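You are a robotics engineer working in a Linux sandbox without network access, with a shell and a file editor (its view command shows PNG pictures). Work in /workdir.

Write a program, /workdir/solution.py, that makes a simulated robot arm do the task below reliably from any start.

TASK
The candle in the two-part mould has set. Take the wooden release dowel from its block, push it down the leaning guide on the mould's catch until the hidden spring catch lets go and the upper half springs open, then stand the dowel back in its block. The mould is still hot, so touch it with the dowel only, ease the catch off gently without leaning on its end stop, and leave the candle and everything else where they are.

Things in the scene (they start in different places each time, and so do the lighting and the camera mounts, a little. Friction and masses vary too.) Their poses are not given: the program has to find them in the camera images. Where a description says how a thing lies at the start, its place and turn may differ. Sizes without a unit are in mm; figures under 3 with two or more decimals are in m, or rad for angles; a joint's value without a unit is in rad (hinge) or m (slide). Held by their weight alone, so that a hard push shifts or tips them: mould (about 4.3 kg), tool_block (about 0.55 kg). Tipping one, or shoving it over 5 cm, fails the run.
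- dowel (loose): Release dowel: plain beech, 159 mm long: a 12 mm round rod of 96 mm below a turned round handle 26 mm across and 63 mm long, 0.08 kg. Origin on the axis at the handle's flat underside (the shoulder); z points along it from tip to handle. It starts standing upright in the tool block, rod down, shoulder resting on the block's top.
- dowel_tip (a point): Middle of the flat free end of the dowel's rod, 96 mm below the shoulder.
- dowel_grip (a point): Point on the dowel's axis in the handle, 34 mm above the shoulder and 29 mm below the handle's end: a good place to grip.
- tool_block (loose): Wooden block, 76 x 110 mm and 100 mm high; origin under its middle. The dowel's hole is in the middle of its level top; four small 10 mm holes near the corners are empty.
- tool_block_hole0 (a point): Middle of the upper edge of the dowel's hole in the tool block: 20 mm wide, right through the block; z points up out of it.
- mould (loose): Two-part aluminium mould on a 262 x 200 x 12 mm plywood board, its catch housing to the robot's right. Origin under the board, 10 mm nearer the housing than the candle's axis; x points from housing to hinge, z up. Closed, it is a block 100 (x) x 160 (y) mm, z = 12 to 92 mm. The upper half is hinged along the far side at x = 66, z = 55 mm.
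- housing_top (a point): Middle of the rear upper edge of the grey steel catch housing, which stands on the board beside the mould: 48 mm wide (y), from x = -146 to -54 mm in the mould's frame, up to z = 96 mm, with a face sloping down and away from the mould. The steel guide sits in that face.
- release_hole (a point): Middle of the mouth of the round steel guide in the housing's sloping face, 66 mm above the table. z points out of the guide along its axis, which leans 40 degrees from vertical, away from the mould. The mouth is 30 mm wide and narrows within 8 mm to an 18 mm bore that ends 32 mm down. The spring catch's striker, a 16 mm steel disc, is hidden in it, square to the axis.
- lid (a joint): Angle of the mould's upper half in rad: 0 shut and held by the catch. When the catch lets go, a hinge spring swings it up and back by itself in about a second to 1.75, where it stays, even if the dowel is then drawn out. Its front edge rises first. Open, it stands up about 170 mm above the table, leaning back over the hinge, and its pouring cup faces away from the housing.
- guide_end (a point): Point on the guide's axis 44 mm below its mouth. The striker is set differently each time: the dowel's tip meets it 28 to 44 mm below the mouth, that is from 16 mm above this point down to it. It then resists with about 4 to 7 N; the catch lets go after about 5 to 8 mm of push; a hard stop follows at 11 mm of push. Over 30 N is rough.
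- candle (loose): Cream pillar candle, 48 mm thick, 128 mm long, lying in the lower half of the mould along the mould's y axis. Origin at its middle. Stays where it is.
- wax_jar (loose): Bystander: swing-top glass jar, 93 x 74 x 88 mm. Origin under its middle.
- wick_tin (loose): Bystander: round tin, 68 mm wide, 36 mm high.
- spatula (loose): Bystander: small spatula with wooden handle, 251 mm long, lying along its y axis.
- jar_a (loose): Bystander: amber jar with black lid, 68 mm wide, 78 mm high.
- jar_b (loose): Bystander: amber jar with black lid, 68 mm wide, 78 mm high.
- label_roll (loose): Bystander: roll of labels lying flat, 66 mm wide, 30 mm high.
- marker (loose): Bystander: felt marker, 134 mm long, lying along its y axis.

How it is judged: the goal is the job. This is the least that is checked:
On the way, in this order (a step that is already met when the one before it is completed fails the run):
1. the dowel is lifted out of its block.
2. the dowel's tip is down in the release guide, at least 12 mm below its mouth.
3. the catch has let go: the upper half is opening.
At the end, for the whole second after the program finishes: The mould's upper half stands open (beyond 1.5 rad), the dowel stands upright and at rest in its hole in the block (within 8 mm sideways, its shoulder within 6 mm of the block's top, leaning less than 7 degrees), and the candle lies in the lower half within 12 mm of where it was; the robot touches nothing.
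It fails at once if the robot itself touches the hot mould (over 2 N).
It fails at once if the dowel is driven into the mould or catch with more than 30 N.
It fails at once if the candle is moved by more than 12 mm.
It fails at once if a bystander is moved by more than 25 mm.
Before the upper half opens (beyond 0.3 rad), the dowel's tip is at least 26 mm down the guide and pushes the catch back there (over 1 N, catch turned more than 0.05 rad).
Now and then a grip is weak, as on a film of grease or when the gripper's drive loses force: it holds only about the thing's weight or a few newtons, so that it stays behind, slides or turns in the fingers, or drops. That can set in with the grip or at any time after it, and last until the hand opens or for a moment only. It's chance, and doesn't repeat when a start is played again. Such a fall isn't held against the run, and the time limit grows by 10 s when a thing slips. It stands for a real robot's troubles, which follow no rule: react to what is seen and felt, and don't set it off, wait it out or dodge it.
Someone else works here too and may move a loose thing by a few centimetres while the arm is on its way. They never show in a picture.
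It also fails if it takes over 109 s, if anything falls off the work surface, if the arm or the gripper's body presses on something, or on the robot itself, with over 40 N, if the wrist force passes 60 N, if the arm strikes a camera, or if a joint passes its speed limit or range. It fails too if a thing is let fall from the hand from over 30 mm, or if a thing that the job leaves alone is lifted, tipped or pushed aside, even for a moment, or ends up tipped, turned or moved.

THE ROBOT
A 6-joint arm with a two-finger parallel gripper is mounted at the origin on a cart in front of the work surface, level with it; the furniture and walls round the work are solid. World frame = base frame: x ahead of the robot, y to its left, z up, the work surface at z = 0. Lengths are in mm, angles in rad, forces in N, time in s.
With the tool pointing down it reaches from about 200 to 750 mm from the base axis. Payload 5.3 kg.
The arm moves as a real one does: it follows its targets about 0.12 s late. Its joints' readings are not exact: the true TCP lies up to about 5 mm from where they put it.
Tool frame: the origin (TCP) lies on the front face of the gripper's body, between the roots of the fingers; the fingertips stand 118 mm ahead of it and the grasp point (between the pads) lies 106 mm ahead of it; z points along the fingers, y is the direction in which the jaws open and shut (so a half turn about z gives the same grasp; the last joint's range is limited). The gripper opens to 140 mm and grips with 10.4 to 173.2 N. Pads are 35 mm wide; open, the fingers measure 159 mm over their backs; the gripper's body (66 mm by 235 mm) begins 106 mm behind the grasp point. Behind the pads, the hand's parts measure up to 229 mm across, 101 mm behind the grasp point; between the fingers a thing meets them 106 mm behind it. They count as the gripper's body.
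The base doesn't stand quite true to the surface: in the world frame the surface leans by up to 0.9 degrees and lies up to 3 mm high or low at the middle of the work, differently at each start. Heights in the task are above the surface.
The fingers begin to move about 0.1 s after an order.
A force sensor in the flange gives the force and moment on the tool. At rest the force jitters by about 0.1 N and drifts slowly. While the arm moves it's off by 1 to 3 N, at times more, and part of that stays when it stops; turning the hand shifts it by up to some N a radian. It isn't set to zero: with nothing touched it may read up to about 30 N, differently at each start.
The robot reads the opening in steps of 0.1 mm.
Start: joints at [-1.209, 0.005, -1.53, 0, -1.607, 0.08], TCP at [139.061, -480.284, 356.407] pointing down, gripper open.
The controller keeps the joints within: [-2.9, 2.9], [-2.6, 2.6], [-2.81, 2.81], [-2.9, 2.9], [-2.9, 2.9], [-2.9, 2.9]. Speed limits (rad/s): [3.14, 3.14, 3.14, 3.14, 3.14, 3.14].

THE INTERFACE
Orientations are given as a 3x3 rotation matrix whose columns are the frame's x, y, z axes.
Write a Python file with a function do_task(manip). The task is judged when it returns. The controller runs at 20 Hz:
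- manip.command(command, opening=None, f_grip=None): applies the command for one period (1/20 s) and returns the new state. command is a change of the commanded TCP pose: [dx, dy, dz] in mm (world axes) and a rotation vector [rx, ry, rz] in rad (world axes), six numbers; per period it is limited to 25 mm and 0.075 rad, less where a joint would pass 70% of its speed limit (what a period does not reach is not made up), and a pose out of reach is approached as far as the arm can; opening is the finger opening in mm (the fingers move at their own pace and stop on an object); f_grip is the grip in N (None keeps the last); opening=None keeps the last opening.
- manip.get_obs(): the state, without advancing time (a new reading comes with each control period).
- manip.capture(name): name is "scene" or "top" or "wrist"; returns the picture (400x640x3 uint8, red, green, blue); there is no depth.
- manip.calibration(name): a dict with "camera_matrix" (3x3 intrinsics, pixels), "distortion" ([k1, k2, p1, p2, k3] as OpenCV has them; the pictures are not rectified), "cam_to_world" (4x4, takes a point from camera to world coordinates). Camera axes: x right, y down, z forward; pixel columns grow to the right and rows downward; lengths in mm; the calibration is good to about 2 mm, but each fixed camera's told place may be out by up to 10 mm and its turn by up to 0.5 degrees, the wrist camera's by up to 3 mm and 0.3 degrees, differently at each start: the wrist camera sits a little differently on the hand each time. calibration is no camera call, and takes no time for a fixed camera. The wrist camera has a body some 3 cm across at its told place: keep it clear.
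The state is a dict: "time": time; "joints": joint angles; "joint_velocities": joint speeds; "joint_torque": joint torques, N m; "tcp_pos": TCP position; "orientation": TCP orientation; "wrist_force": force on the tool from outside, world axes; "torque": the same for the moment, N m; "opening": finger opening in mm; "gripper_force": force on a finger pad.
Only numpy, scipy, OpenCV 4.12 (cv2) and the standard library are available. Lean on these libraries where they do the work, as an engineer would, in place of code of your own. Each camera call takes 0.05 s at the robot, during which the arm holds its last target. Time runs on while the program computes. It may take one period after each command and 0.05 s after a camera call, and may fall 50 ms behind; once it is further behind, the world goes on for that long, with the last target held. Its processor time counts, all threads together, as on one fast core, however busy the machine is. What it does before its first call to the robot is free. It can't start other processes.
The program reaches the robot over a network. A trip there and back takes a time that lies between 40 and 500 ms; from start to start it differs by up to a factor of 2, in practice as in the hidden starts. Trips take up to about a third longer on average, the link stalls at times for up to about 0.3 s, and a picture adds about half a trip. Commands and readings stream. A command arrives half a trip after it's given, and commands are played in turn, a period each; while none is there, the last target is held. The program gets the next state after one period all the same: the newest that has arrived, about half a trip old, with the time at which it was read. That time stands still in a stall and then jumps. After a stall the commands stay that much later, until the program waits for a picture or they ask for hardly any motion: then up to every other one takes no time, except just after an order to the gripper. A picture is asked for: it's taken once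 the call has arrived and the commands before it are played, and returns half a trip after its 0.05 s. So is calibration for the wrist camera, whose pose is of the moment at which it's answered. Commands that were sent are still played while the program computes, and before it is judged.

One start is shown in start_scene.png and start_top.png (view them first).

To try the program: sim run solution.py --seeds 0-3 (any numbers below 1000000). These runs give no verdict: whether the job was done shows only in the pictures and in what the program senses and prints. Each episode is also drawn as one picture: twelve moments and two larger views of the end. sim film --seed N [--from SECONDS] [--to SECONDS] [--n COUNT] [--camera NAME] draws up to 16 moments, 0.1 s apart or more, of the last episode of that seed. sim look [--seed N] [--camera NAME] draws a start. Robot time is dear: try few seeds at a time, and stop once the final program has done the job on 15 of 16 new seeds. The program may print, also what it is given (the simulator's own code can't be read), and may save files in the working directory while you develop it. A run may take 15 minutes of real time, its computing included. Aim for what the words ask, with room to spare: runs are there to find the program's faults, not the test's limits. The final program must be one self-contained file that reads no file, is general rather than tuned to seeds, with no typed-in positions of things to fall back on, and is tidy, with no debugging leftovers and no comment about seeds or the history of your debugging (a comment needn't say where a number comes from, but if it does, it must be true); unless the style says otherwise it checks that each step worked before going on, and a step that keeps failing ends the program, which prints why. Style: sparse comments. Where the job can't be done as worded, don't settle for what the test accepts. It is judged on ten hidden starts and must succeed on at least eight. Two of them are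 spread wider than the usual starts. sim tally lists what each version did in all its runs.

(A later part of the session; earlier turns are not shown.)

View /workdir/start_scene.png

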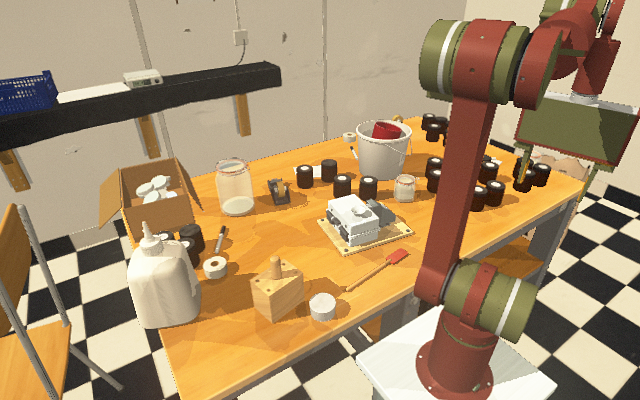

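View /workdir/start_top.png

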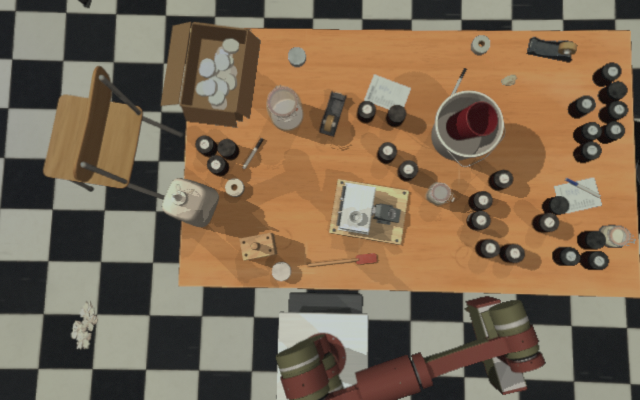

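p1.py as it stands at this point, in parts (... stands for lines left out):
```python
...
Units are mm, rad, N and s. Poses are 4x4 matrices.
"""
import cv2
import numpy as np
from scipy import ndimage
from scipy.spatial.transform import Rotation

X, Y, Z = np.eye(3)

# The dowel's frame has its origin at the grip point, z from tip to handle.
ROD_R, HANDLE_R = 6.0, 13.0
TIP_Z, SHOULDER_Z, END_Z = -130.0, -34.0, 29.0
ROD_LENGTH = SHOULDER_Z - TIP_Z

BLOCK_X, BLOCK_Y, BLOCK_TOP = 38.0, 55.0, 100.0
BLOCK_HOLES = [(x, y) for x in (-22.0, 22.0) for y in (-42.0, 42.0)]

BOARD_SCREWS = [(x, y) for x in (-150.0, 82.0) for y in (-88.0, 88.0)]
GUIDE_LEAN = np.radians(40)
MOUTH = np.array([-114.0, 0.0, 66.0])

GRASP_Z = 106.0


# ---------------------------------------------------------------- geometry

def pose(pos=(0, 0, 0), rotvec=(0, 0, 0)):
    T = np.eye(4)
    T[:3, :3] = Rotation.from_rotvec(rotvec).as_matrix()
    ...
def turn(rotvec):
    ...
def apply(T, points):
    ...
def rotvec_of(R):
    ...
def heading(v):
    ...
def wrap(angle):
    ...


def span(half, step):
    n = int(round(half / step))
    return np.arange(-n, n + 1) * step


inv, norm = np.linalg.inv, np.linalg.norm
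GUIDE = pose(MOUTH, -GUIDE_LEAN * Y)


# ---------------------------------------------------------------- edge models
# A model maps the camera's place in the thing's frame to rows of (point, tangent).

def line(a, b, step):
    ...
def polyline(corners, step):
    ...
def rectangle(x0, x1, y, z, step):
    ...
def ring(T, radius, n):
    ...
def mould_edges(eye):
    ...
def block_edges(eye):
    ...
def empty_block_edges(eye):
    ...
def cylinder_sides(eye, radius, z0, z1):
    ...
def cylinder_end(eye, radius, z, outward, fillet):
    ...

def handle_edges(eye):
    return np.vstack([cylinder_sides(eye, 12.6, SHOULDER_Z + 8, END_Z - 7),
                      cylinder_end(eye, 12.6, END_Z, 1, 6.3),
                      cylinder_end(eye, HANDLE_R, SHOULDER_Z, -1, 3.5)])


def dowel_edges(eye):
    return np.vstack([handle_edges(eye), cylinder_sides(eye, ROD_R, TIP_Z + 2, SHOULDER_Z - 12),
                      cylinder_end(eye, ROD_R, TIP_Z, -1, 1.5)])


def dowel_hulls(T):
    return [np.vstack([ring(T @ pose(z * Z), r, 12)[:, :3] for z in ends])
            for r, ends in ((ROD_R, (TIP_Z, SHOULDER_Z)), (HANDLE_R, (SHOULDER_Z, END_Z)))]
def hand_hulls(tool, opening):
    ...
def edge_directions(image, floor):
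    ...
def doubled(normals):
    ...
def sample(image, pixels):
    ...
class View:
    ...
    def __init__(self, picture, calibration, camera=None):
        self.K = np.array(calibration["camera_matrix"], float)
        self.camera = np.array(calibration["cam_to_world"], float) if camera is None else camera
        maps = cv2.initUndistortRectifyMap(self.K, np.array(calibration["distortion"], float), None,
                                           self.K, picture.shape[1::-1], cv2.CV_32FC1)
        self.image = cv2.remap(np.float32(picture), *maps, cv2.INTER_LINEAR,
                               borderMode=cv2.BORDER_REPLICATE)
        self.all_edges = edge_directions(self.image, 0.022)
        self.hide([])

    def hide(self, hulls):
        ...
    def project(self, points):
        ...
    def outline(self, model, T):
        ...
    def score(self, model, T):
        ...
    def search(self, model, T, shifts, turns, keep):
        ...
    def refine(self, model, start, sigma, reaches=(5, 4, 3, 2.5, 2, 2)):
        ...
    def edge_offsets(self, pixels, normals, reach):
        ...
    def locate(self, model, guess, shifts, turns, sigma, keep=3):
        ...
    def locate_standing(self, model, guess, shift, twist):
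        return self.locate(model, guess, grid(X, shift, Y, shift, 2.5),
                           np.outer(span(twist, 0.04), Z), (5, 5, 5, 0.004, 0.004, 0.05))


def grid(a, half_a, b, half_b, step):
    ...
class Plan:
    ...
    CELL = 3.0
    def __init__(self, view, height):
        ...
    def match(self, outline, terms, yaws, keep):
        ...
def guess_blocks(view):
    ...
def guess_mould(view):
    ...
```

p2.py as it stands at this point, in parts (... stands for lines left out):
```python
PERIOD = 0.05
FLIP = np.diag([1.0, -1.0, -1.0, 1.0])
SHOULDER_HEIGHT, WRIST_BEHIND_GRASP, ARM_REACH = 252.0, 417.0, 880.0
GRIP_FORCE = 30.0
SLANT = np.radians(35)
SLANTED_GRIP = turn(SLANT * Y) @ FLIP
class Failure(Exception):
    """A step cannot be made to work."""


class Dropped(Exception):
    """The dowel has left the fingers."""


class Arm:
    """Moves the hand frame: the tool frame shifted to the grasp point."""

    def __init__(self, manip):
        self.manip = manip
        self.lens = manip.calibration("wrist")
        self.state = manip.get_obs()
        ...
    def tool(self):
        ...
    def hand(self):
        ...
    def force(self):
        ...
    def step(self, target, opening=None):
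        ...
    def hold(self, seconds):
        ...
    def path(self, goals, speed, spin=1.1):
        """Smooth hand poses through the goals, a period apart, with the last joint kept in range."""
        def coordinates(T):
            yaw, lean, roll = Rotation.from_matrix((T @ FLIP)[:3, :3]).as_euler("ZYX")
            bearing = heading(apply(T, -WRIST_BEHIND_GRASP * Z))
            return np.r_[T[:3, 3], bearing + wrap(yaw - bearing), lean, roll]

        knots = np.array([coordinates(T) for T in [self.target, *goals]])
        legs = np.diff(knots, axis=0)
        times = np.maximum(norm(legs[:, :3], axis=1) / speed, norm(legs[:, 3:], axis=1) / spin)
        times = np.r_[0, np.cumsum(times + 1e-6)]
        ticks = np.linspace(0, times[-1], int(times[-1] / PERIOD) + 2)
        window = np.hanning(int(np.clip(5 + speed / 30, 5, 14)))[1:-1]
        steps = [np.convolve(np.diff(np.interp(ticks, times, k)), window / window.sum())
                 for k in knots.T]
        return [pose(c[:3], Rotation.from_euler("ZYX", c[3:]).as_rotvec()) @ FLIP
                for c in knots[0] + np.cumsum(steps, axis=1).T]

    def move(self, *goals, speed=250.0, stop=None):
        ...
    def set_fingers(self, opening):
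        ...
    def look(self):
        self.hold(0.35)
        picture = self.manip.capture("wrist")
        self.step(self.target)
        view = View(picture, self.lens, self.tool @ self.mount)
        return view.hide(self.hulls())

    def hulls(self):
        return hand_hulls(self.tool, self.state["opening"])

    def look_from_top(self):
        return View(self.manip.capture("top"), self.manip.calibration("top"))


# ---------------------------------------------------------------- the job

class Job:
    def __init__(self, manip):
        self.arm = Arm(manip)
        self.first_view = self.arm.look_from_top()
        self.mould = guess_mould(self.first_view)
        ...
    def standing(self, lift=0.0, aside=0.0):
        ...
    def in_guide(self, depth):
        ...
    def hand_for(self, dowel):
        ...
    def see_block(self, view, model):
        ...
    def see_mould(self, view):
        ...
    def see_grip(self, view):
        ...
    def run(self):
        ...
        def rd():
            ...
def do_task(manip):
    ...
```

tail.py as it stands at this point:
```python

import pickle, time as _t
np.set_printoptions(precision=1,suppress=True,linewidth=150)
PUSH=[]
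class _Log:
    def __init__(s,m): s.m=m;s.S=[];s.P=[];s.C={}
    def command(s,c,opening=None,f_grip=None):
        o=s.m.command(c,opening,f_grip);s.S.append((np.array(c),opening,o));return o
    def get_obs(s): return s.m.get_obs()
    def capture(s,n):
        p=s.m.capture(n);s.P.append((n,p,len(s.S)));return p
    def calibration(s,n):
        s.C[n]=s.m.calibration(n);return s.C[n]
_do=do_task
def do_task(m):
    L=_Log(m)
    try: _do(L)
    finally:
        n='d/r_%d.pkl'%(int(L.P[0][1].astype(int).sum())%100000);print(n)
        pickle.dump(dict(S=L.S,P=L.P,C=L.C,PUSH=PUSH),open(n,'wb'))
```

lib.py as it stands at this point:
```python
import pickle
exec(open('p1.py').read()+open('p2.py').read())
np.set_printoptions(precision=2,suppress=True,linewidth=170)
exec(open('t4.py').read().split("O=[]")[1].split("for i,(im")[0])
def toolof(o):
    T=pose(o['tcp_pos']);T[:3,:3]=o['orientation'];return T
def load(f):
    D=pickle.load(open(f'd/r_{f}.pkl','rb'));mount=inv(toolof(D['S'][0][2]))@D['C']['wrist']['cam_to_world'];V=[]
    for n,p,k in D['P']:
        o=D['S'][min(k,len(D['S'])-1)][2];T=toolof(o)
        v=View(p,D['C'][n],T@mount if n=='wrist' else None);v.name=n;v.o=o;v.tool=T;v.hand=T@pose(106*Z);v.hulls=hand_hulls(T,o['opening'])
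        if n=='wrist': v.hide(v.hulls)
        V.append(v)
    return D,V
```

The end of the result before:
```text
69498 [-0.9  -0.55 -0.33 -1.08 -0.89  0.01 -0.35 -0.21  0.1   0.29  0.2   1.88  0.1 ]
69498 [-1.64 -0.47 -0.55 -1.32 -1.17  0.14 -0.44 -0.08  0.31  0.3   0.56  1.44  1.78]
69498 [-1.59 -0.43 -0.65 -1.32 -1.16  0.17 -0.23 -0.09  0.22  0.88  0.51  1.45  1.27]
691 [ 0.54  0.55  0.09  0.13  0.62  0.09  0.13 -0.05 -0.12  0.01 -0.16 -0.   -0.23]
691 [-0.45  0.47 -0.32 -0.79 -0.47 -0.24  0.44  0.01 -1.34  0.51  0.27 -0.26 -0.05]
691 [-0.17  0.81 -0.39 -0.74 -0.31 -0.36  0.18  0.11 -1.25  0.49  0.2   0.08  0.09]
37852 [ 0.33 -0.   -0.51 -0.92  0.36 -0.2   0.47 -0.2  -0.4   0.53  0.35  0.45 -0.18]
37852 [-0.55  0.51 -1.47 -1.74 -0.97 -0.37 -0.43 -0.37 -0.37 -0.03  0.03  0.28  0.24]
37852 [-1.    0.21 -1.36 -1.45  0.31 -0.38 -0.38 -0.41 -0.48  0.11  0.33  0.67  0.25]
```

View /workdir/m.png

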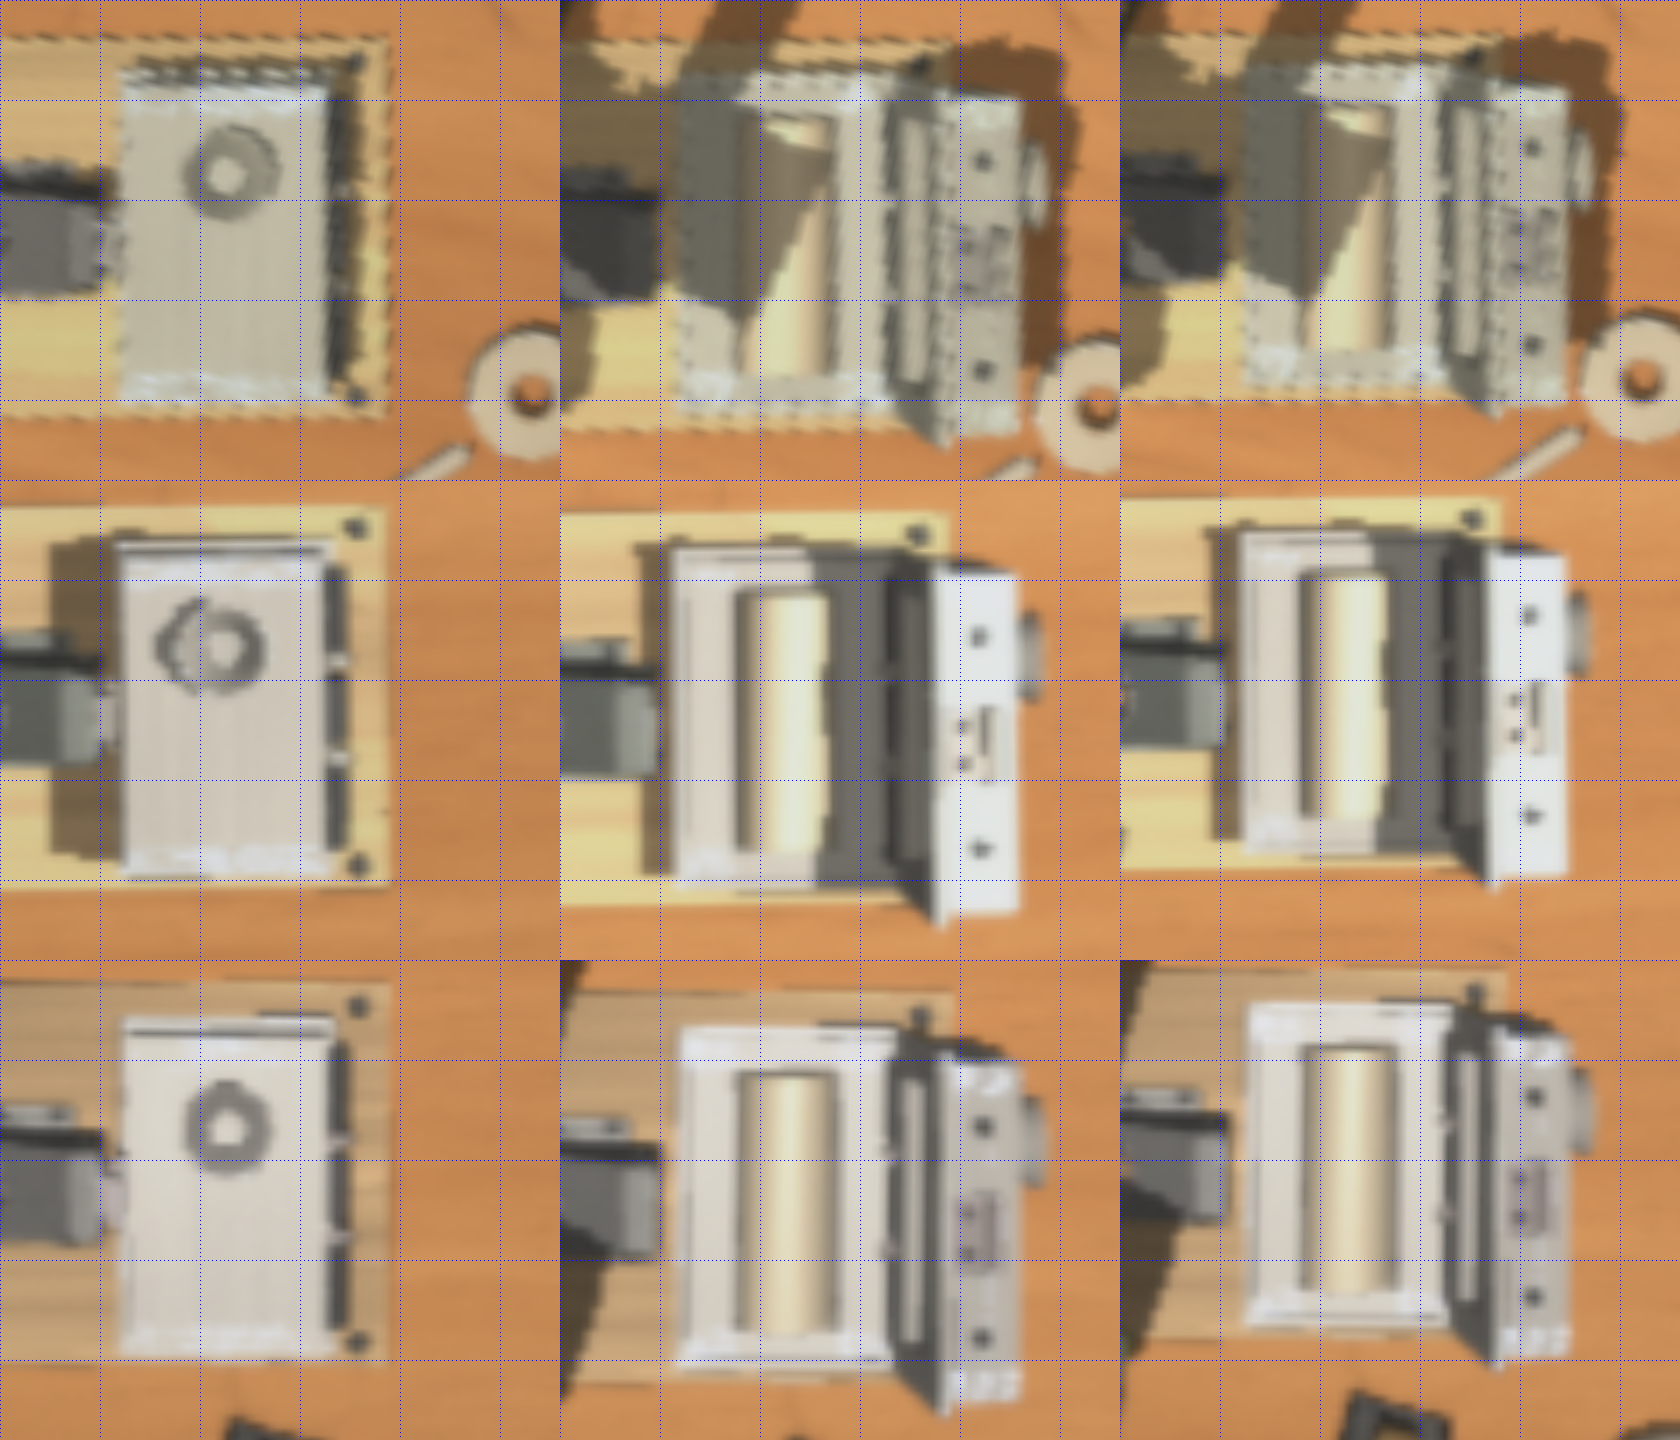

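```bash
cd /workdir; python3 - <<'E'
s=open('p1.py').read()
s=s.replace("cylinder_sides(eye, 12.6,","cylinder_sides(eye, 12.4,").replace("cylinder_end(eye, 12.6, END_Z, 1, 6.3)","cylinder_end(eye, 12.4, END_Z, 1, 7.0)")
s=s.replace("edge_directions(self.image, 0.022)","edge_directions(self.image, 0.018)")
s=s.replace("BLOCK_HOLES =","SEAT_Z = BLOCK_TOP - SHOULDER_Z\nBLOCK_HOLES =")
s=s.replace('''        return self.locate(model, guess, grid(X, shift, Y, shift, 2.5),
                           np.outer(span(twist, 0.04), Z), (5, 5, 5, 0.004, 0.004, 0.05))''','''        level = pose(guess[:3, 3], heading(guess[:, 0]) * Z)
        return self.locate(model, level, grid(X, shift, Y, shift, 2.5),
                           np.outer(span(twist, 0.04), Z), (5, 5, 5, 0.005, 0.005, 0.05))''')
s=s.replace('''def dowel_edges(eye):
    return np.vstack([handle_edges(eye), cylinder_sides(eye, ROD_R, TIP_Z + 2, SHOULDER_Z - 12),
                      cylinder_end(eye, ROD_R, TIP_Z, -1, 1.5)])''','''def tip_edges(eye):
    return cylinder_end(eye, ROD_R, TIP_Z, -1, 1.5)


def dowel_edges(eye):
    rod = cylinder_sides(eye, ROD_R, TIP_Z + 2, SHOULDER_Z - 12)
    return np.vstack([handle_edges(eye), rod, tip_edges(eye)])''')
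open('p1.py','w').write(s)
s=open('p2.py').read()
s=s[:s.index("# ---------------------------------------------------------------- the job")]
s=s.replace('''        return [pose(c[:3], Rotation.from_euler("ZYX", c[3:]).as_rotvec()) @ FLIP
''','''        return [within_reach(pose(c[:3], Rotation.from_euler("ZYX", c[3:]).as_rotvec()) @ FLIP)
''').replace('''class Arm:''','''def within_reach(hand):
    """The hand pose, drawn towards the base if the arm could not get there."""
    x, y, z = apply(hand, -WRIST_BEHIND_GRASP * Z)
    share = np.sqrt(ARM_REACH ** 2 - (z - SHOULDER_HEIGHT) ** 2) / np.hypot(x, y)
    return pose(min(share - 1, 0) * np.array([x, y, 0])) @ hand


class Arm:''').replace('''        view = View(picture, self.lens''','''        if norm((self.hand - self.target)[:3, 3]) > 8 and norm(self.state["joint_velocities"]) < 0.02:
            self.target = self.hand  # the controller does not make up for a clipped command
        view = View(picture, self.lens''')
open('p2.py','w').write(s)
E
cat > p3.py <<'E'
# ---------------------------------------------------------------- the job

WIDE_OPEN = 120.0
CARRY_LIFT = 130.0
CATCH_PUSH = 8.7


class Job:
    def __init__(self, manip):
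        self.arm = Arm(manip)
        self.first_view = self.arm.look_from_top()
        self.mould = guess_mould(self.first_view)
        self.block = None
        self.grip = SLANTED_GRIP  # the dowel's pose in the hand frame
        self.slipped = False
        self.lid_open = False

    def say(self, text):
        print(f"{self.arm.state['time']:5.1f} s: {text}")

    # Places

    def hand_for(self, dowel):
        return dowel @ inv(self.grip)

    def in_guide(self, depth):
        return self.hand_for(self.mould @ GUIDE @ pose((-TIP_Z - depth) * Z))

    def over_block(self, lift, back=0.0):
        """Hand pose with the dowel upright; the hand leans inwards, away from the tall clutter."""
        seat = apply(self.block, SEAT_Z * Z)
        inwards = np.pi / 2 * np.sign(self.mould[1, 3] - seat[1])

        def cost(yaw):
            hand = self.hand_for(pose(seat, yaw * Z))
            raised = pose(CARRY_LIFT * Z) @ hand
            twist = abs(wrap(yaw - heading(apply(hand, -WRIST_BEHIND_GRASP * Z))))
            return (abs(yaw - inwards) + max(15 - self.mould_clearance(hand, WIDE_OPEN), 0)
                    + norm(within_reach(raised) - raised) + 100 * max(twist - 2.5, 0))

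        yaw = min(inwards + span(1.5, 0.3), key=cost)
        return self.hand_for(pose(seat, yaw * Z) @ pose((back, 0, lift)))

    def mould_clearance(self, hand, opening):
        points = apply(inv(self.mould) @ hand, self.arm.surface(opening))
        return clearance(points, MOULD_BOXES + [OPEN_LID_BOX if self.lid_open else SHUT_LID_BOX])

    def carry(self, goal):
        """Take the dowel to a hand pose, passing in front of the mould rather than over it."""
        dowels = [hand @ self.grip for hand in (self.arm.target, goal)]
        first, last = (apply(inv(self.mould) @ T, TIP_Z * Z) for T in dowels)
        height = BLOCK_TOP + CARRY_LIFT - ROD_LENGTH
        route = way_round_mould(first[:2], last[:2])
        done = np.cumsum(norm(np.diff(route, axis=0), axis=1))
        yaws = np.interp(done, (0, done[-1]), [heading(np.cross(T[:3, 1], Z)) for T in dowels])
        corners = [self.hand_for(pose(apply(self.mould, (x, y, height - TIP_Z)), yaw * Z))
                   for (x, y), yaw in zip(route[1:-1], yaws)]
        self.arm.move(pose(max(height - first[2], 0) * Z) @ self.arm.target, *corners,
                      pose(max(height - last[2], 0) * Z) @ goal, goal, speed=220)

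    def travel(self, goal):
        """Take the empty hand to a pose, high over everything."""
        above = [pose(max(240 - T[2, 3], 0) * Z) @ T for T in (self.arm.target, goal)]
        self.arm.move(*above, goal, speed=350)

    def force_over(self, limit):
        zero = self.arm.hold(0.1)
        return lambda: norm(self.arm.force - zero) > limit

    # Looking

    def see(self, view, model, guess, least):
        """Pose of a thing that may have been moved, or None."""
        for shift, twist, enough in ((10, 0.08, least + 0.15), (80, 0.5, least)):
            score, T = view.locate_standing(model, guess, shift, twist)
            print('   ', model.__name__, round(score, 2), T[:3, 3], np.degrees(rotvec_of(T)))  #DBG
            if score > enough:
                return T
        return None

    def see_standing_dowel(self, view):
        """Where the dowel's grip point is, if it stands in the block."""
        score, T = view.locate(handle_edges, self.block @ pose(SEAT_Z * Z), grid(X, 4, Y, 4, 1),
                               np.zeros((1, 3)), (1, 1, 0.2, 0.005, 0.005, 0.001), keep=1)
        print('    handle', round(score, 2), (inv(self.block) @ T)[:3, 3])  #DBG
        return T[:3, 3] if score > 0.3 else None

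    def look_at_grip(self):
        """Take a picture, and update the dowel's pose in the hand from it."""
        arm = self.arm
        view = arm.look().hide(arm.hulls()[:1])
        dowel = view.refine(dowel_edges, arm.hand @ self.grip, (0.5, 3, 0.5, 0.006, 0.008, 0.001))
        score = view.score(dowel_edges, dowel)
        print('    grip', round(score, 2), round(view.score(tip_edges, dowel), 2), round(arm.state['gripper_force'], 1))  #DBG
        if score < 0.75 or view.score(tip_edges, dowel) < 0.5:
            centred = arm.hand @ pose(self.grip[1, 3] * Y) @ SLANTED_GRIP
            other_score, other = view.locate(
                dowel_edges, centred, grid(X, 26, Z, 46, 2), np.outer(span(0.9, 0.03), Y),
                (4, 3, 4, 0.006, 0.04, 0.001), keep=5)
            ends = np.outer((TIP_Z, SHOULDER_Z, END_Z), Z)
            apart = norm(view.project(apply(other, ends)) - view.project(apply(dowel, ends)), axis=1)
            print('    other', round(other_score, 2), apart, (inv(dowel) @ other)[:3, 3], np.degrees(rotvec_of(inv(dowel) @ other)))  #DBG
            if other_score > max(score + 0.07, 0.45) and apart.max() > 4:
                self.say("the dowel has slipped in the fingers")
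                dowel, self.slipped = other, True
        self.grip = inv(arm.hand) @ dowel
        return view.hide(arm.hulls() + dowel_hulls(dowel))

    # Steps

    def find_block(self):
        self.arm.step(self.arm.target, WIDE_OPEN)
        for self.block in guess_blocks(self.first_view):
            self.travel(self.over_block(110, back=50))
            self.block = self.see(self.arm.look(), block_edges, self.block, 0.36)
            if self.block is not None:
                return
        raise Failure("the tool block was not found")

    def take_from_block(self):
        arm = self.arm
        self.grip = SLANTED_GRIP
        offset = np.zeros(3)
        for _ in range(4):
            goal = pose(offset) @ self.over_block(0)
            arm.move(pose(50 * Z) @ goal, speed=200)
            if not arm.move(goal, speed=60, stop=self.force_over(10)):
                arm.move(self.over_block(90, back=20))
            view = arm.look()
            block = self.see(view, block_edges, self.block, 0.33)
            self.block = self.block if block is None else block
            seat = apply(self.block, SEAT_Z * Z)
            place = self.see_standing_dowel(view)
            offset = np.zeros(3) if place is None else place - seat
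            if (block is not None or place is not None) and norm(seat + offset - arm.hand[:3, 3]) < 4:
                break
        else:
            raise Failure("the fingers could not be brought round the dowel")
        self.close_on(pose(seat + offset, heading(arm.hand[:, 0]) * Z))
        arm.move(pose(CARRY_LIFT * Z) @ arm.target, speed=110)
        self.look_at_grip()

    def close_on(self, dowel):
        arm = self.arm
        self.grip, self.slipped = inv(arm.hand) @ dowel, False
        self.grip[1, 3] = 0
        arm.set_fingers(0)
        arm.carrying = True

    def aim_at_guide(self):
        """Bring the tip in front of the guide; False if the dowel has slipped on the way."""
        self.carry(pose(60 * Z) @ self.in_guide(-10))
        for _ in range(5):
            mould = self.see(self.look_at_grip(), mould_edges, self.mould, 0.45)
            self.mould = self.mould if mould is None else mould
            if self.slipped:
                return False
            if mould is None:
                self.arm.move(pose(70 * Z + 40 * self.mould[:3, 0]) @ self.in_guide(-10), speed=100)
            elif norm((self.in_guide(-14) - self.arm.hand)[:3, 3]) < 5:
                return True
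            else:
                goal = self.in_guide(-14)
                rise = max(self.arm.target[2, 3] - goal[2, 3], 0)
                self.arm.move(pose(0.8 * rise * Z) @ goal, goal, speed=100)
        raise Failure("the guide could not be located")

    def press_catch(self):
        arm = self.arm
        guide = self.mould @ GUIDE
        arm.move(self.in_guide(-7), speed=30)
        shut = arm.look_from_top()
        arm.hold(0.15)
        zero = arm.hold(0.2)
        depths, loads = [], []

        def overloaded(limit):
            depths.append(-apply(inv(guide) @ arm.hand @ self.grip, TIP_Z * Z)[2])
            loads.append((arm.force - zero) @ guide[:3, 2])
            PUSH.append(np.r_[arm.state['time'], 0, 0, -depths[-1], (arm.force - zero) @ guide[:3, :3], 0])  #DBG
            return norm(arm.force - zero) > limit

        if arm.move(self.in_guide(22), speed=12, stop=lambda: overloaded(5)):
            arm.move(self.in_guide(53), speed=5,
                     stop=lambda: overloaded(9) or first_touch(depths, loads) is not None)
        touch = first_touch(depths, loads)
        if touch is None:
            self.say("the striker was not felt")
        else:
            self.say(f"the striker is {touch:.1f} mm down the guide")
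            for extra in (0.0, 0.0, 0.8, 1.5):
                eased = arm.move(self.in_guide(touch + CATCH_PUSH + extra), speed=3,
                                 stop=lambda: overloaded(11))
                if not eased:
                    break
                arm.hold(0.4)
                if lid_has_opened(shut, arm.look_from_top(), self.mould):
                    self.lid_open = True
                    break
        arm.move(self.in_guide(-18), speed=45)
        self.lid_open = self.lid_open or lid_has_opened(shut, arm.look_from_top(), self.mould)
        self.say(f"the mould is {'open' if self.lid_open else 'still shut'} "
                 f"after a push of {max(loads):.1f} N")
        self.look_at_grip()

    def enter_block(self):
        """Line the tip up with the block's hole and feel it in."""
        arm = self.arm
        self.carry(self.over_block(CARRY_LIFT, back=20))
        for _ in range(9):
            block = self.see(self.look_at_grip(), empty_block_edges, self.block, 0.33)
            if block is None:
                arm.move(self.over_block(CARRY_LIFT + 10, back=70), speed=100)
                continue
            self.block = block
            goal = self.over_block(ROD_LENGTH + 14)
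            if norm(apply(goal @ self.grip, TIP_Z * Z) - apply(arm.hand @ self.grip, TIP_Z * Z)) > 4:
                arm.move(goal, speed=80)
                continue
            blocked = self.force_over(4)
            arm.move(goal, pose(-6 * Z) @ goal, speed=30)
            if arm.move(pose(-32 * Z) @ goal, speed=13, stop=blocked):
                return pose(-(ROD_LENGTH + 14) * Z) @ goal
            self.say("the tip missed the hole")
            self.correct_grip_from_touch()
            arm.move(pose(25 * Z) @ arm.target, speed=60)
        raise Failure("the dowel could not be put into its hole")

    def correct_grip_from_touch(self):
        """The tip lies on the block's top, which settles how far it is from the camera."""
        arm = self.arm
        tip = apply(arm.hand @ self.grip, TIP_Z * Z)
        ray = tip - (arm.tool @ self.mount)[:3, 3]
        error = np.clip(self.block[2, 3] + BLOCK_TOP - tip[2], -10, 10)
        self.grip = inv(arm.hand) @ pose(ray * error / ray[2]) @ arm.hand @ self.grip

    def stand_in_block(self):
        arm = self.arm
        seated = self.enter_block()
        arm.move(pose(4 * Z) @ seated, speed=60, stop=self.force_over(10))
        arm.hold(0.4)
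        arm.move(pose(-5 * Z) @ seated, speed=4, stop=self.force_over(2))
        arm.move(pose(1.5 * Z) @ arm.target, speed=20)
        arm.set_fingers(WIDE_OPEN)
        self.grip = SLANTED_GRIP
        arm.move(pose(60 * Z) @ arm.target, self.over_block(70), speed=150)

    def dowel_is_in_block(self):
        view = self.arm.look()
        block = self.see(view, block_edges, self.block, 0.33)
        self.block = self.block if block is None else block
        return self.see_standing_dowel(view) is not None

    def recover(self):
        arm = self.arm
        arm.move(pose(50 * Z) @ arm.target)
        arm.step(arm.target, WIDE_OPEN)
        self.grip = SLANTED_GRIP
        arm.look()
        self.travel(self.over_block(90, back=20))
        if not self.dowel_is_in_block():
            self.travel(arm.home); arm.hold(.3); arm.look_from_top()
            raise Failure('lost')

    def run(self):
        self.find_block()
        lost, pushes = False, 0
        for _ in range(8):
            try:
                if lost:
                    self.recover()
                elif not self.lid_open and pushes < 4:
                    self.take_from_block()
                    while not (self.lid_open or self.slipped) and pushes < 4 and self.aim_at_guide():
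                        pushes += 1
                        self.press_catch()
                lost = False
                if self.arm.carrying:
                    self.stand_in_block()
                    lost = not self.dowel_is_in_block()
            except Dropped:
                self.say("the dowel is no longer in the fingers")
                lost = True
            if self.lid_open and not lost:
                return
        raise Failure("the dowel keeps getting lost" if lost else "the catch does not let go")


def do_task(manip):
    job = Job(manip)
    try:
        job.run()
        job.say("done: the mould is open and the dowel stands in its block")
    except Failure as reason:
        job.say(f"giving up: {reason}")
E
python3 - <<'E'
s=open('p2.py').read()
s=s.replace('''    def look_from_top''','''    def surface(self, opening):
        """Points on the fingers, the gripper's body and the camera, in the hand frame."""
        fingers = [(x, s * (opening / 2 + y), z) for x in (-17.5, 0, 17.5) for s in (-1, 1)
                   for z in np.linspace(10, 118, 7) for y in (0, 23 - z / 9)]
        body = [grid(X, 33, 1.19 * Y, 99, 33) + z * Z for z in (5, -40, -85, -130)]
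        camera = self.mount[:3, 3] + 20 * np.vstack([np.eye(3), -np.eye(3)])
        return np.vstack([fingers, *body, camera]) - GRASP_Z * Z

    def look_from_top''')
s+='''def first_touch(depths, loads):
    """Depth at which the load on the dowel stepped up and stayed up, or None."""
    if len(loads) < 25:
        return None
    level = np.median(loads[-25:-8]) + 1.4
    free = np.flatnonzero(np.array(loads) < level)[-1]
    if free + 3 >= len(loads) or depths[-1] < max(depths[free + 1] + 0.3, 22):
        return None
    return (depths[free] + depths[free + 1]) / 2


'''
open('p2.py','w').write(s)
s=open('p1.py').read()
s=s.replace('''
GRASP_Z = 106.0''','''MOULD_BOXES = [((-166, -100, 0), (96, 100, 14)), ((-40, -80, 0), (75, 80, 76)),
               ((-146, -24, 0), (-122, 24, 60)), ((-122, -24, 0), (-98, 24, 80)),
               ((-98, -24, 0), (-40, 24, 98))]
SHUT_LID_BOX = ((-45, -80, 50), (66, 80, 118))
OPEN_LID_BOX = ((60, -80, 50), (140, 80, 178))

GRASP_Z = 106.0''')
s=s.replace('''inv, norm = np.linalg.inv, np.linalg.norm
''','''def clearance(points, boxes):
    """Least distance from the points to the boxes, negative inside one."""
    least = np.inf
    for low, high in boxes:
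        out = np.maximum(low - points, points - high)
        least = min(least, (norm(np.maximum(out, 0), axis=1) + np.minimum(out.max(axis=1), 0)).min())
    return least


def way_round_mould(start, end):
    """Shortest route between two points in the mould's plane that keeps off its halves."""
    halves = [((-45, -80), (140, 80))]
    near, far = (-100, 145), (185, 145)

    def cost(route):
        points = np.vstack([np.linspace(a, b, 30) for a, b in zip(route, route[1:])])
        return norm(np.diff(route, axis=0), axis=1).sum() + 50 * max(40 - clearance(points, halves), 0)

    return min((np.array([start, *via, end]) for via in
                ([], [near], [far], [near, far], [far, near])), key=cost)


''').replace("X, Y, Z = np.eye(3)\n","X, Y, Z = np.eye(3)\ninv, norm = np.linalg.inv, np.linalg.norm\n")
s+='''

def lid_has_opened(before, after, mould):
    """Seen from the top, the open half covers a strip of wood behind the hinge with metal."""
    before, after = Plan(before, 160), Plan(after, 160)
    x, y, _ = np.moveaxis(apply(inv(mould), after.points), -1, 0)
    covered = (before.wood - after.wood > 0.5) & (abs(x - 105) < 60) & (abs(y) < 110)
    print('    lid area', covered.sum() * 9)  #DBG
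    return covered.sum() * Plan.CELL ** 2 > 3500
'''
open('p1.py','w').write(s)
E
sed -i "s/open('p2.py').read())/open('p2.py').read()+open('p3.py').read())/" lib.py
python3 - <<'E'
s=open('/workdir/tail.py').read()
s=s.replace("        pickle.dump","        g=[(round(o['time'],1),round(o['gripper_force'])) for _,_,o in L.S];print('gripforce',[b for a,b in zip(g,g[1:]) if abs(a[1]-b[1])>2])\n        pickle.dump")
open('/workdir/tail.py','w').write(s)
E
cat p1.py p2.py p3.py tail.py > dev.py; sim run dev.py --seeds 4-11
```

```text
seed 4: ran (56.35 s, 0.64 s of it while the program computed)
  peaks (forces smoothed over 0.04 s; joint_speed as a share of its limit): {'wrist_N': 6.17, 'joint_speed': 0.28}
  printed:
        block_edges 0.82 [ 537.3 -388.2    0.4] [  0.5   0.3 155.3]
        block_edges 0.75 [ 536.8 -388.5    0. ] [  0.7   0.3 155.3]
        handle 0.91 [  0.  -1. 134.]
     12.4 s: the dowel is no longer in the fingers
        block_edges 0.8 [ 536.9 -388.    -0.9] [  0.4   0.2 155.5]
        handle 0.94 [ -0.2  -1.7 134. ]
        block_edges 0.75 [ 536.9 -388.5    0. ] [  0.7   0.3 155.2]
        handle 0.91 [  0.3  -2.2 134. ]
        grip 0.78 0.78 30.0
        grip 0.85 0.94 30.0
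        mould_edges 0.87 [614.8  -1.2  -5. ] [ 0.3  0.  72.1]
        grip 0.85 0.96 30.0
        mould_edges 0.87 [614.8  -0.6  -4.4] [ 0.3  0.1 72.2]
     33.4 s: the striker is 27.5 mm down the guide
        lid area 9576
     37.3 s: the mould is open after a push of 5.0 N
        grip 0.85 0.96 30.0
        grip 0.61 0.01 30.0
        other 0.78 [12.5  0.6  2.5] [-10.2   1.2  -5.3] [-0.8 -7.9  0. ]
     41.0 s: the dowel has slipped in the fingers
        empty_block_edges 0.91 [ 538.  -387.1   -0.6] [  0.3   0.1 155.4]
        grip 0.72 0.48 30.0
        other 0.83 [12.1  2.2  1.8] [ 3.2 -0.1  1.2] [0.5 5.7 0. ]
     42.7 s: the dowel has slipped in the fingers
        empty_block_edges 0.87 [ 536.7 -387.8   -1. ] [  0.2   0.1 155.4]
        grip 0.69 0.06 30.0
        other 0.71 [17.4  3.5  2.5] [-3.2 -0.2 -1.7] [-0.2 -7.9  0. ]
        empty_block_edges 0.87 [ 537.6 -388.5    0.7] [  0.3   0.1 155.2]
        block_edges 0.74 [ 537.5 -387.3    0.4] [  0.4   0.2 155.2]
        handle 0.93 [  0.7  -4.3 134. ]
     54.6 s: done: the mould is open and the dowel stands in its block
    d/r_69495.pkl
    gripforce [(9.6, 30), (11.6, 13), (11.6, 5), (12.4, 0), (20.1, 30), (52.2, 0)]
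seed 5: ran (46.19 s, 0.63 s of it while the program computed)
  peaks (forces smoothed over 0.04 s; joint_speed as a share of its limit): {'wrist_N': 8.42, 'joint_speed': 0.25}
  printed:
        block_edges 0.79 [ 383.3 -405.7   -9.7] [  0.1  -0.2 142.3]
        block_edges 0.8 [ 382.7 -406.4  -10.6] [  0.2  -0.3 142.1]
        handle 0.92 [  0.2  -0.5 134.1]
        grip 0.84 0.96 29.9
        grip 0.85 0.93 29.9
        mould_edges 0.85 [596.7 -33.5  -8. ] [ 0.2 -0.  81.7]
        grip 0.85 0.89 29.9
        mould_edges 0.87 [596.8 -34.1  -8.2] [ 0.   0.  81.5]
     23.9 s: the striker is 37.5 mm down the guide
        lid area 8847
     28.2 s: the mould is open after a push of 6.7 N
        grip 0.83 0.89 29.9
        grip 0.66 -0.05 29.9
        other 0.79 [12.1  1.5  2.3] [-5.5  0.6 -2.7] [-0.8 -6.3  0. ]
     32.0 s: the dowel has slipped in the fingers
        empty_block_edges 0.95 [ 383.7 -406.4  -11.1] [  0.    0.  142.3]
        grip 0.65 0.15 29.9
        other 0.85 [10.6  2.2  1.5] [ 1.8 -0.1  0.8] [0.5 4.6 0. ]
     33.5 s: the dowel has slipped in the fingers
        empty_block_edges 0.92 [ 382.6 -406.9  -11.6] [  0.   -0.  142.1]
        grip 0.72 0.16 29.9
        other 0.74 [18.4  2.6  2.3] [-8.1  0.2 -4.1] [-0.6 -9.8  0. ]
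        empty_block_edges 0.92 [ 383.8 -406.9  -10.1] [ -0.1  -0.1 142. ]
        block_edges 0.79 [ 383.  -406.8  -10.5] [  0.   -0.1 142.1]
        handle 0.91 [ -0.3  -2.4 134. ]
     44.6 s: done: the mould is open and the dowel stands in its block
    d/r_37260.pkl
    gripforce [(9.1, 30), (42.4, 0)]
seed 6: ran (63.95 s, 0.84 s of it while the program computed)
  peaks (forces smoothed over 0.04 s; joint_speed as a share of its limit): {'wrist_N': 8.92, 'joint_speed': 0.34}
  printed:
        block_edges 0.86 [ 616.1 -282.6    0.7] [  0.5   0.1 163.4]
        block_edges 0.81 [ 616.1 -282.8    0.5] [  0.3   0.1 163.6]
        handle 0.91 [ -0.1  -0.5 134. ]
        grip 0.72 0.98 30.0
        other 0.89 [0.5 2.8 6.2] [-3.5  0.3 -4.8] [-0.  -0.2  0. ]
     11.5 s: the dowel has slipped in the fingers
        grip 0.74 0.23 30.0
        other 0.84 [10.9  1.6  1.5] [-5.6  0.2 -3.1] [-0.3 -5.8 -0. ]
     13.2 s: the dowel has slipped in the fingers
        empty_block_edges 0.95 [ 616.4 -283.    -0. ] [ -0.1   0.1 163.6]
        grip 0.78 0.5 30.0
        empty_block_edges 0.89 [ 616.3 -282.2   -0.1] [  0.    0.1 163.5]
        block_edges 0.82 [ 616.4 -282.9   -0.2] [  0.1   0.1 163.8]
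        handle 0.91 [  0.2  -2.  134. ]
        block_edges 0.81 [ 616.7 -282.1    0.5] [  0.2   0.1 163.7]
        handle 0.92 [  0.8  -2.9 134.1]
        block_edges 0.81 [ 616.6 -282.1    0.5] [  0.3   0.1 163.9]
        handle 0.92 [  0.7  -3.  134.1]
        grip 0.89 0.98 29.7
        grip 0.84 0.91 29.7
        mould_edges 0.87 [555.9  79.   -2.2] [ 0.2  0.1 98.2]
        grip 0.89 0.93 29.7
        mould_edges 0.88 [556.4  79.9  -0.2] [ 0.1  0.2 98.1]
     42.0 s: the striker is 26.0 mm down the guide
        lid area 10008
     46.2 s: the mould is open after a push of 6.4 N
        grip 0.86 0.94 29.7
        grip 0.71 0.1 29.7
        other 0.81 [13.1  2.   2.3] [-5.   0.6 -2.6] [-0.9 -6.5  0.1]
     49.4 s: the dowel has slipped in the fingers
        empty_block_edges 0.94 [ 617.  -281.8   -2.1] [ -0.1   0.1 164.1]
        grip 0.6 -0.12 29.7
        other 0.85 [13.2  2.2  2.1] [ 4.1 -0.2  1.6] [ 0.4  6.3 -0.1]
     51.1 s: the dowel has slipped in the fingers
        empty_block_edges 0.92 [ 616.9 -282.    -0.1] [ -0.2   0.1 163.9]
        grip 0.72 0.14 29.7
        other 0.74 [16.   2.1  2.8] [-6.9  0.9 -3.5] [-1.  -8.3  0.1]
        empty_block_edges 0.91 [ 617.8 -282.5    1.5] [ -0.1   0.  163.8]
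        block_edges 0.82 [ 616.1 -282.1   -2. ] [  0.2   0.  163.9]
        handle 0.92 [ -1.8   0.3 134. ]
     62.3 s: done: the mould is open and the dowel stands in its block
    d/r_62286.pkl
    gripforce [(8.9, 30), (9.1, 22), (9.1, 7), (9.8, 30), (21.4, 0), (29.9, 17), (29.9, 30), (60.1, 0)]
seed 7: ran (45.23 s, 0.57 s of it while the program computed)
  peaks (forces smoothed over 0.04 s; joint_speed as a share of its limit): {'wrist_N': 10.06, 'joint_speed': 0.22}
  printed:
        block_edges 0.9 [ 428.4 -296.5   -4.4] [ -0.1  -0.3 166.5]
        block_edges 0.77 [ 428.1 -296.1   -4.6] [ -0.   -0.2 166.4]
        handle 0.92 [ -0.1  -0.3 134.2]
        grip 0.87 0.95 30.0
        grip 0.87 0.92 30.0
        mould_edges 0.8 [552.7 106.   -3.6] [ 0.1 -0.  94.3]
        grip 0.88 0.95 30.0
        mould_edges 0.82 [553.1 105.2  -3.9] [ 0.1 -0.2 94.1]
     22.6 s: the striker is 26.2 mm down the guide
        lid area 9990
     26.5 s: the mould is open after a push of 6.1 N
        grip 0.87 0.95 30.0
        grip 0.74 0.17 30.0
        other 0.84 [10.2  1.5  1.8] [-4.2  0.5 -2.2] [-0.6 -5.1  0. ]
     30.4 s: the dowel has slipped in the fingers
        empty_block_edges 0.85 [ 428.3 -296.9   -5.3] [ -0.1  -0.2 166.6]
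        grip 0.61 -0.19 30.0
        other 0.85 [9.6 1.7 1.5] [ 2.7 -0.3  1.2] [0.5 4.4 0. ]
     32.1 s: the dowel has slipped in the fingers
        empty_block_edges 0.8 [ 427.7 -296.7   -5. ] [ -0.   -0.1 166.4]
        grip 0.75 0.29 30.0
        other 0.76 [0.1 0.4 0.1] [ 1.6 -0.1  0.8] [-0.   0.4 -0. ]
        empty_block_edges 0.77 [ 428.8 -297.    -3.9] [ -0.   -0.2 166.3]
        block_edges 0.84 [ 428.  -297.    -4.5] [ -0.1  -0.1 166.3]
        handle 0.91 [ -1.3   0.4 134.1]
     43.4 s: done: the mould is open and the dowel stands in its block
    d/r_25934.pkl
    gripforce [(9.4, 30), (41.2, 0)]
seed 8: ran (49.18 s, 0.42 s of it while the program computed)
  peaks (forces smoothed over 0.04 s; joint_speed as a share of its limit): {'wrist_N': 13.68, 'joint_speed': 0.48}
  printed:
        block_edges 0.88 [480.6 220.4   0.2] [  0.2  -0.1 167.6]
        block_edges 0.8 [479.4 219.1   0.2] [  0.3  -0.2 167.5]
        handle 0.71 [ -0.5   0.9 134. ]
        grip 0.84 0.97 30.0
        grip 0.82 0.93 30.0
        mould_edges 0.85 [478.8 -26.6  -4.9] [  0.    0.1 108.1]
        grip 0.86 0.96 30.0
        mould_edges 0.86 [478.6 -26.9  -4.2] [ -0.    0.1 108.1]
     25.6 s: the striker is 33.4 mm down the guide
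        lid area 8127
     29.8 s: the mould is open after a push of 6.6 N
        grip 0.84 0.94 30.0
        grip 0.78 0.7 30.0
        empty_block_edges 0.84 [479.5 221.6   0.6] [ -0.    0.  167.8]
        grip 0.72 0.37 30.0
        other 0.73 [0.4 0.5 0.7] [-2.4 -0.  -1.3] [ 0.1 -0.8 -0. ]
        empty_block_edges 0.84 [479.5 219.2   0.5] [  0.1   0.1 167.8]
        block_edges 0.86 [479.7 219.9   0.6] [  0.1  -0.  167.5]
        handle 0.72 [ -0.7  -1.1 134. ]
     47.5 s: done: the mould is open and the dowel stands in its block
    d/r_58149.pkl
    gripforce [(8.9, 30), (45.1, 0)]
seed 9: ran (46.15 s, 0.78 s of it while the program computed)
  peaks (forces smoothed over 0.04 s; joint_speed as a share of its limit): {'wrist_N': 12.38, 'joint_speed': 0.33}
  printed:
        block_edges 0.78 [ 420.8 -199.1   -0.5] [ 0.1  0.5 29.8]
        block_edges 0.78 [ 420.3 -199.6   -0. ] [ 0.1  0.6 29.6]
        handle 0.93 [  0.7   0.3 134.1]
        grip 0.86 0.96 29.7
        grip 0.88 0.94 29.7
        mould_edges 0.86 [636.7  50.   -6. ] [  0.1   0.2 101.3]
        grip 0.9 0.93 29.7
        mould_edges 0.85 [636.7  49.7  -5.8] [  0.2   0.2 101.5]
     22.2 s: the striker is 29.1 mm down the guide
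        lid area 9036
     26.4 s: the mould is open after a push of 6.2 N
        grip 0.87 0.9 29.7
        grip 0.74 0.39 29.7
        other 0.79 [11.6  1.7  1.9] [-5.2  0.6 -2.9] [-0.7 -5.9  0.1]
        empty_block_edges 0.9 [ 420.6 -198.3   -0.1] [ 0.1  0.3 29.7]
        grip 0.71 0.11 29.7
        other 0.81 [18.2  2.7  2.9] [-6.7  0.7 -3.6] [-0.9 -9.   0.1]
     31.7 s: the dowel has slipped in the fingers
        empty_block_edges 0.87 [ 421.1 -198.5    0.1] [ 0.   0.3 29.7]
        grip 0.7 0.24 29.7
        other 0.87 [17.3  2.7  2.7] [ 6.5 -0.2  2.2] [ 0.5  8.6 -0.1]
     33.2 s: the dowel has slipped in the fingers
        empty_block_edges 0.81 [ 420.3 -198.5   -0.6] [ 0.   0.2 29.7]
        grip 0.71 0.13 29.7
        other 0.78 [17.3  2.7  2.7] [-6.2  0.6 -3.3] [-0.9 -8.6  0.1]
        empty_block_edges 0.91 [ 422.3 -198.3    0.7] [ 0.   0.3 29.7]
        block_edges 0.77 [ 420.4 -198.6   -0.8] [ 0.1  0.4 29.7]
        handle 0.91 [  2.8  -0.2 134. ]
     44.5 s: done: the mould is open and the dowel stands in its block
    d/r_32378.pkl
    gripforce [(9.0, 30), (42.3, 0)]
seed 10: ran (48.17 s, 0.47 s of it while the program computed)
  peaks (forces smoothed over 0.04 s; joint_speed as a share of its limit): {'wrist_N': 10.67, 'joint_speed': 0.45}
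  printed:
        block_edges 0.62 [545.9 305.6   2.8] [ 0.1  0.1 19.5]
        block_edges 0.59 [544.8 304.6   2.4] [ 0.1  0.2 19.5]
        handle 0.77 [ -0.5  -1.5 133.9]
        grip 0.64 -0.03 29.9
        other 0.65 [2.3 0.5 0.4] [ 0.4 -0.   0.2] [0.1 1.  0. ]
        grip 0.84 0.97 29.9
        mould_edges 0.78 [633.8  -5.9  -4.2] [ 0.3  0.1 76.2]
        grip 0.87 0.93 29.9
        mould_edges 0.82 [633.9  -6.3  -3.7] [ 0.2  0.2 76.3]
     25.1 s: the striker is 29.9 mm down the guide
        lid area 10017
     29.1 s: the mould is open after a push of 6.0 N
        grip 0.87 0.94 29.9
        grip 0.64 0.02 29.9
        other 0.68 [5.3 0.8 1.2] [-2.8  0.  -1.6] [ 0.  -2.7 -0. ]
        empty_block_edges 0.64 [545.3 308.4   3.1] [ 0.1  0.  19.6]
        grip 0.68 0.23 29.9
        other 0.67 [0.4 0.1 0.4] [-0.1 -0.1 -0.1] [ 0.1 -0.1 -0. ]
        empty_block_edges 0.57 [545.5 304.5   2.2] [ 0.   0.1 19.5]
        block_edges 0.57 [545.6 305.3   2.8] [ 0.1  0.1 19.6]
        handle 0.74 [  0.9  -0.5 134. ]
     46.5 s: done: the mould is open and the dowel stands in its block
    d/r_38999.pkl
    gripforce [(9.1, 14), (9.2, 30), (44.1, 0)]
seed 11: ran (79.99 s, 0.62 s of it while the program computed)
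  peaks (forces smoothed over 0.04 s; joint_speed as a share of its limit): {'wrist_N': 9.68, 'joint_speed': 0.24}
  printed:
        block_edges 0.16 [ 337.8 -341.5   -1.8] [0.  0.  2.8]
        block_edges 0.72 [ 362.7 -341.1   -3.5] [-0.  -0.1  3.4]
        block_edges 0.6 [ 362.  -342.1   -3.9] [-0.1 -0.2  3.2]
        handle 0.67 [  0.3   0.4 134. ]
        grip 0.84 0.83 0.0
     12.1 s: the dowel is no longer in the fingers
        block_edges 0.69 [ 362.5 -341.4   -3.8] [-0.1 -0.1  3.4]
        handle 0.75 [ -0.8   0.5 134. ]
        block_edges 0.62 [ 362.2 -341.9   -3.8] [-0.1 -0.2  3.2]
        handle 0.66 [ -0.3   0.7 134. ]
        grip 0.82 0.83 15.9
        grip 0.47 -0.51 30.0
        other 0.87 [8.7 4.4 0.7] [-7.3  0.4 -3.4] [0.2 1.3 0. ]
     24.7 s: the dowel has slipped in the fingers
        mould_edges 0.84 [537.2  16.9  -5.6] [ 0.1 -0.1 98.9]
        grip 0.83 0.76 30.0
        empty_block_edges 0.84 [ 363.4 -341.1   -3.2] [-0.1 -0.   3.4]
        grip 0.79 0.48 30.0
        other 0.77 [0.1 1.1 0.8] [ 4.5 -0.6  2.4] [0.2 1.3 0. ]
        empty_block_edges 0.83 [ 362.6 -340.8   -3.6] [-0.  -0.   3.4]
        block_edges 0.72 [ 362.6 -340.    -3.3] [-0.  -0.   3.3]
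        handle 0.72 [  0.9   3.9 134. ]
        block_edges 0.62 [ 362.2 -340.7   -3.9] [-0.1 -0.2  3.2]
        handle 0.65 [  1.5   4.2 134. ]
        block_edges 0.67 [ 361.9 -340.7   -4.4] [-0.1 -0.1  3.1]
        handle 0.7 [  1.5   3.2 134. ]
        grip 0.83 0.78 29.8
        grip 0.86 0.92 29.8
        mould_edges 0.88 [539.2  17.8  -9. ] [-0.  -0.4 98. ]
        grip 0.86 0.91 29.8
        mould_edges 0.88 [539.   17.8  -8.8] [-0.1 -0.4 98.1]
     59.1 s: the striker is 28.4 mm down the guide
        lid area 9108
     63.1 s: the mould is open after a push of 5.9 N
        grip 0.88 0.97 29.8
        grip 0.8 0.72 29.8
        empty_block_edges 0.85 [ 363.3 -339.3   -3.8] [-0.  -0.   3.5]
        grip 0.74 0.37 29.8
        other 0.79 [17.9  2.   3. ] [-9.2  0.3 -4.8] [-0.5 -9.9  0. ]
        empty_block_edges 0.82 [ 362.8 -339.2   -3.5] [ 0.  -0.   3.4]
        block_edges 0.72 [ 362.8 -339.6   -3.4] [-0.  -0.   3.4]
        handle 0.75 [  1.    0.8 134. ]
     78.3 s: done: the mould is open and the dowel stands in its block
    d/r_23255.pkl
    gripforce [(9.4, 17), (9.4, 30), (12.1, 0), (19.5, 30), (19.8, 16), (23.7, 30), (37.0, 0), (45.6, 30), (76.1, 0)]
seed 4 drawn, picture: /workdir/pics/film_14_4.png
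seed 5 drawn, picture: /workdir/pics/film_14_5.png
seed 6 drawn, picture: /workdir/pics/film_14_6.png
seed 7 drawn, picture: /workdir/pics/film_14_7.png
seed 8 drawn, picture: /workdir/pics/film_14_8.png
seed 9 drawn, picture: /workdir/pics/film_14_9.png
seed 10 drawn, picture: /workdir/pics/film_14_10.png
seed 11 drawn, picture: /workdir/pics/film_14_11.png
8 run
```

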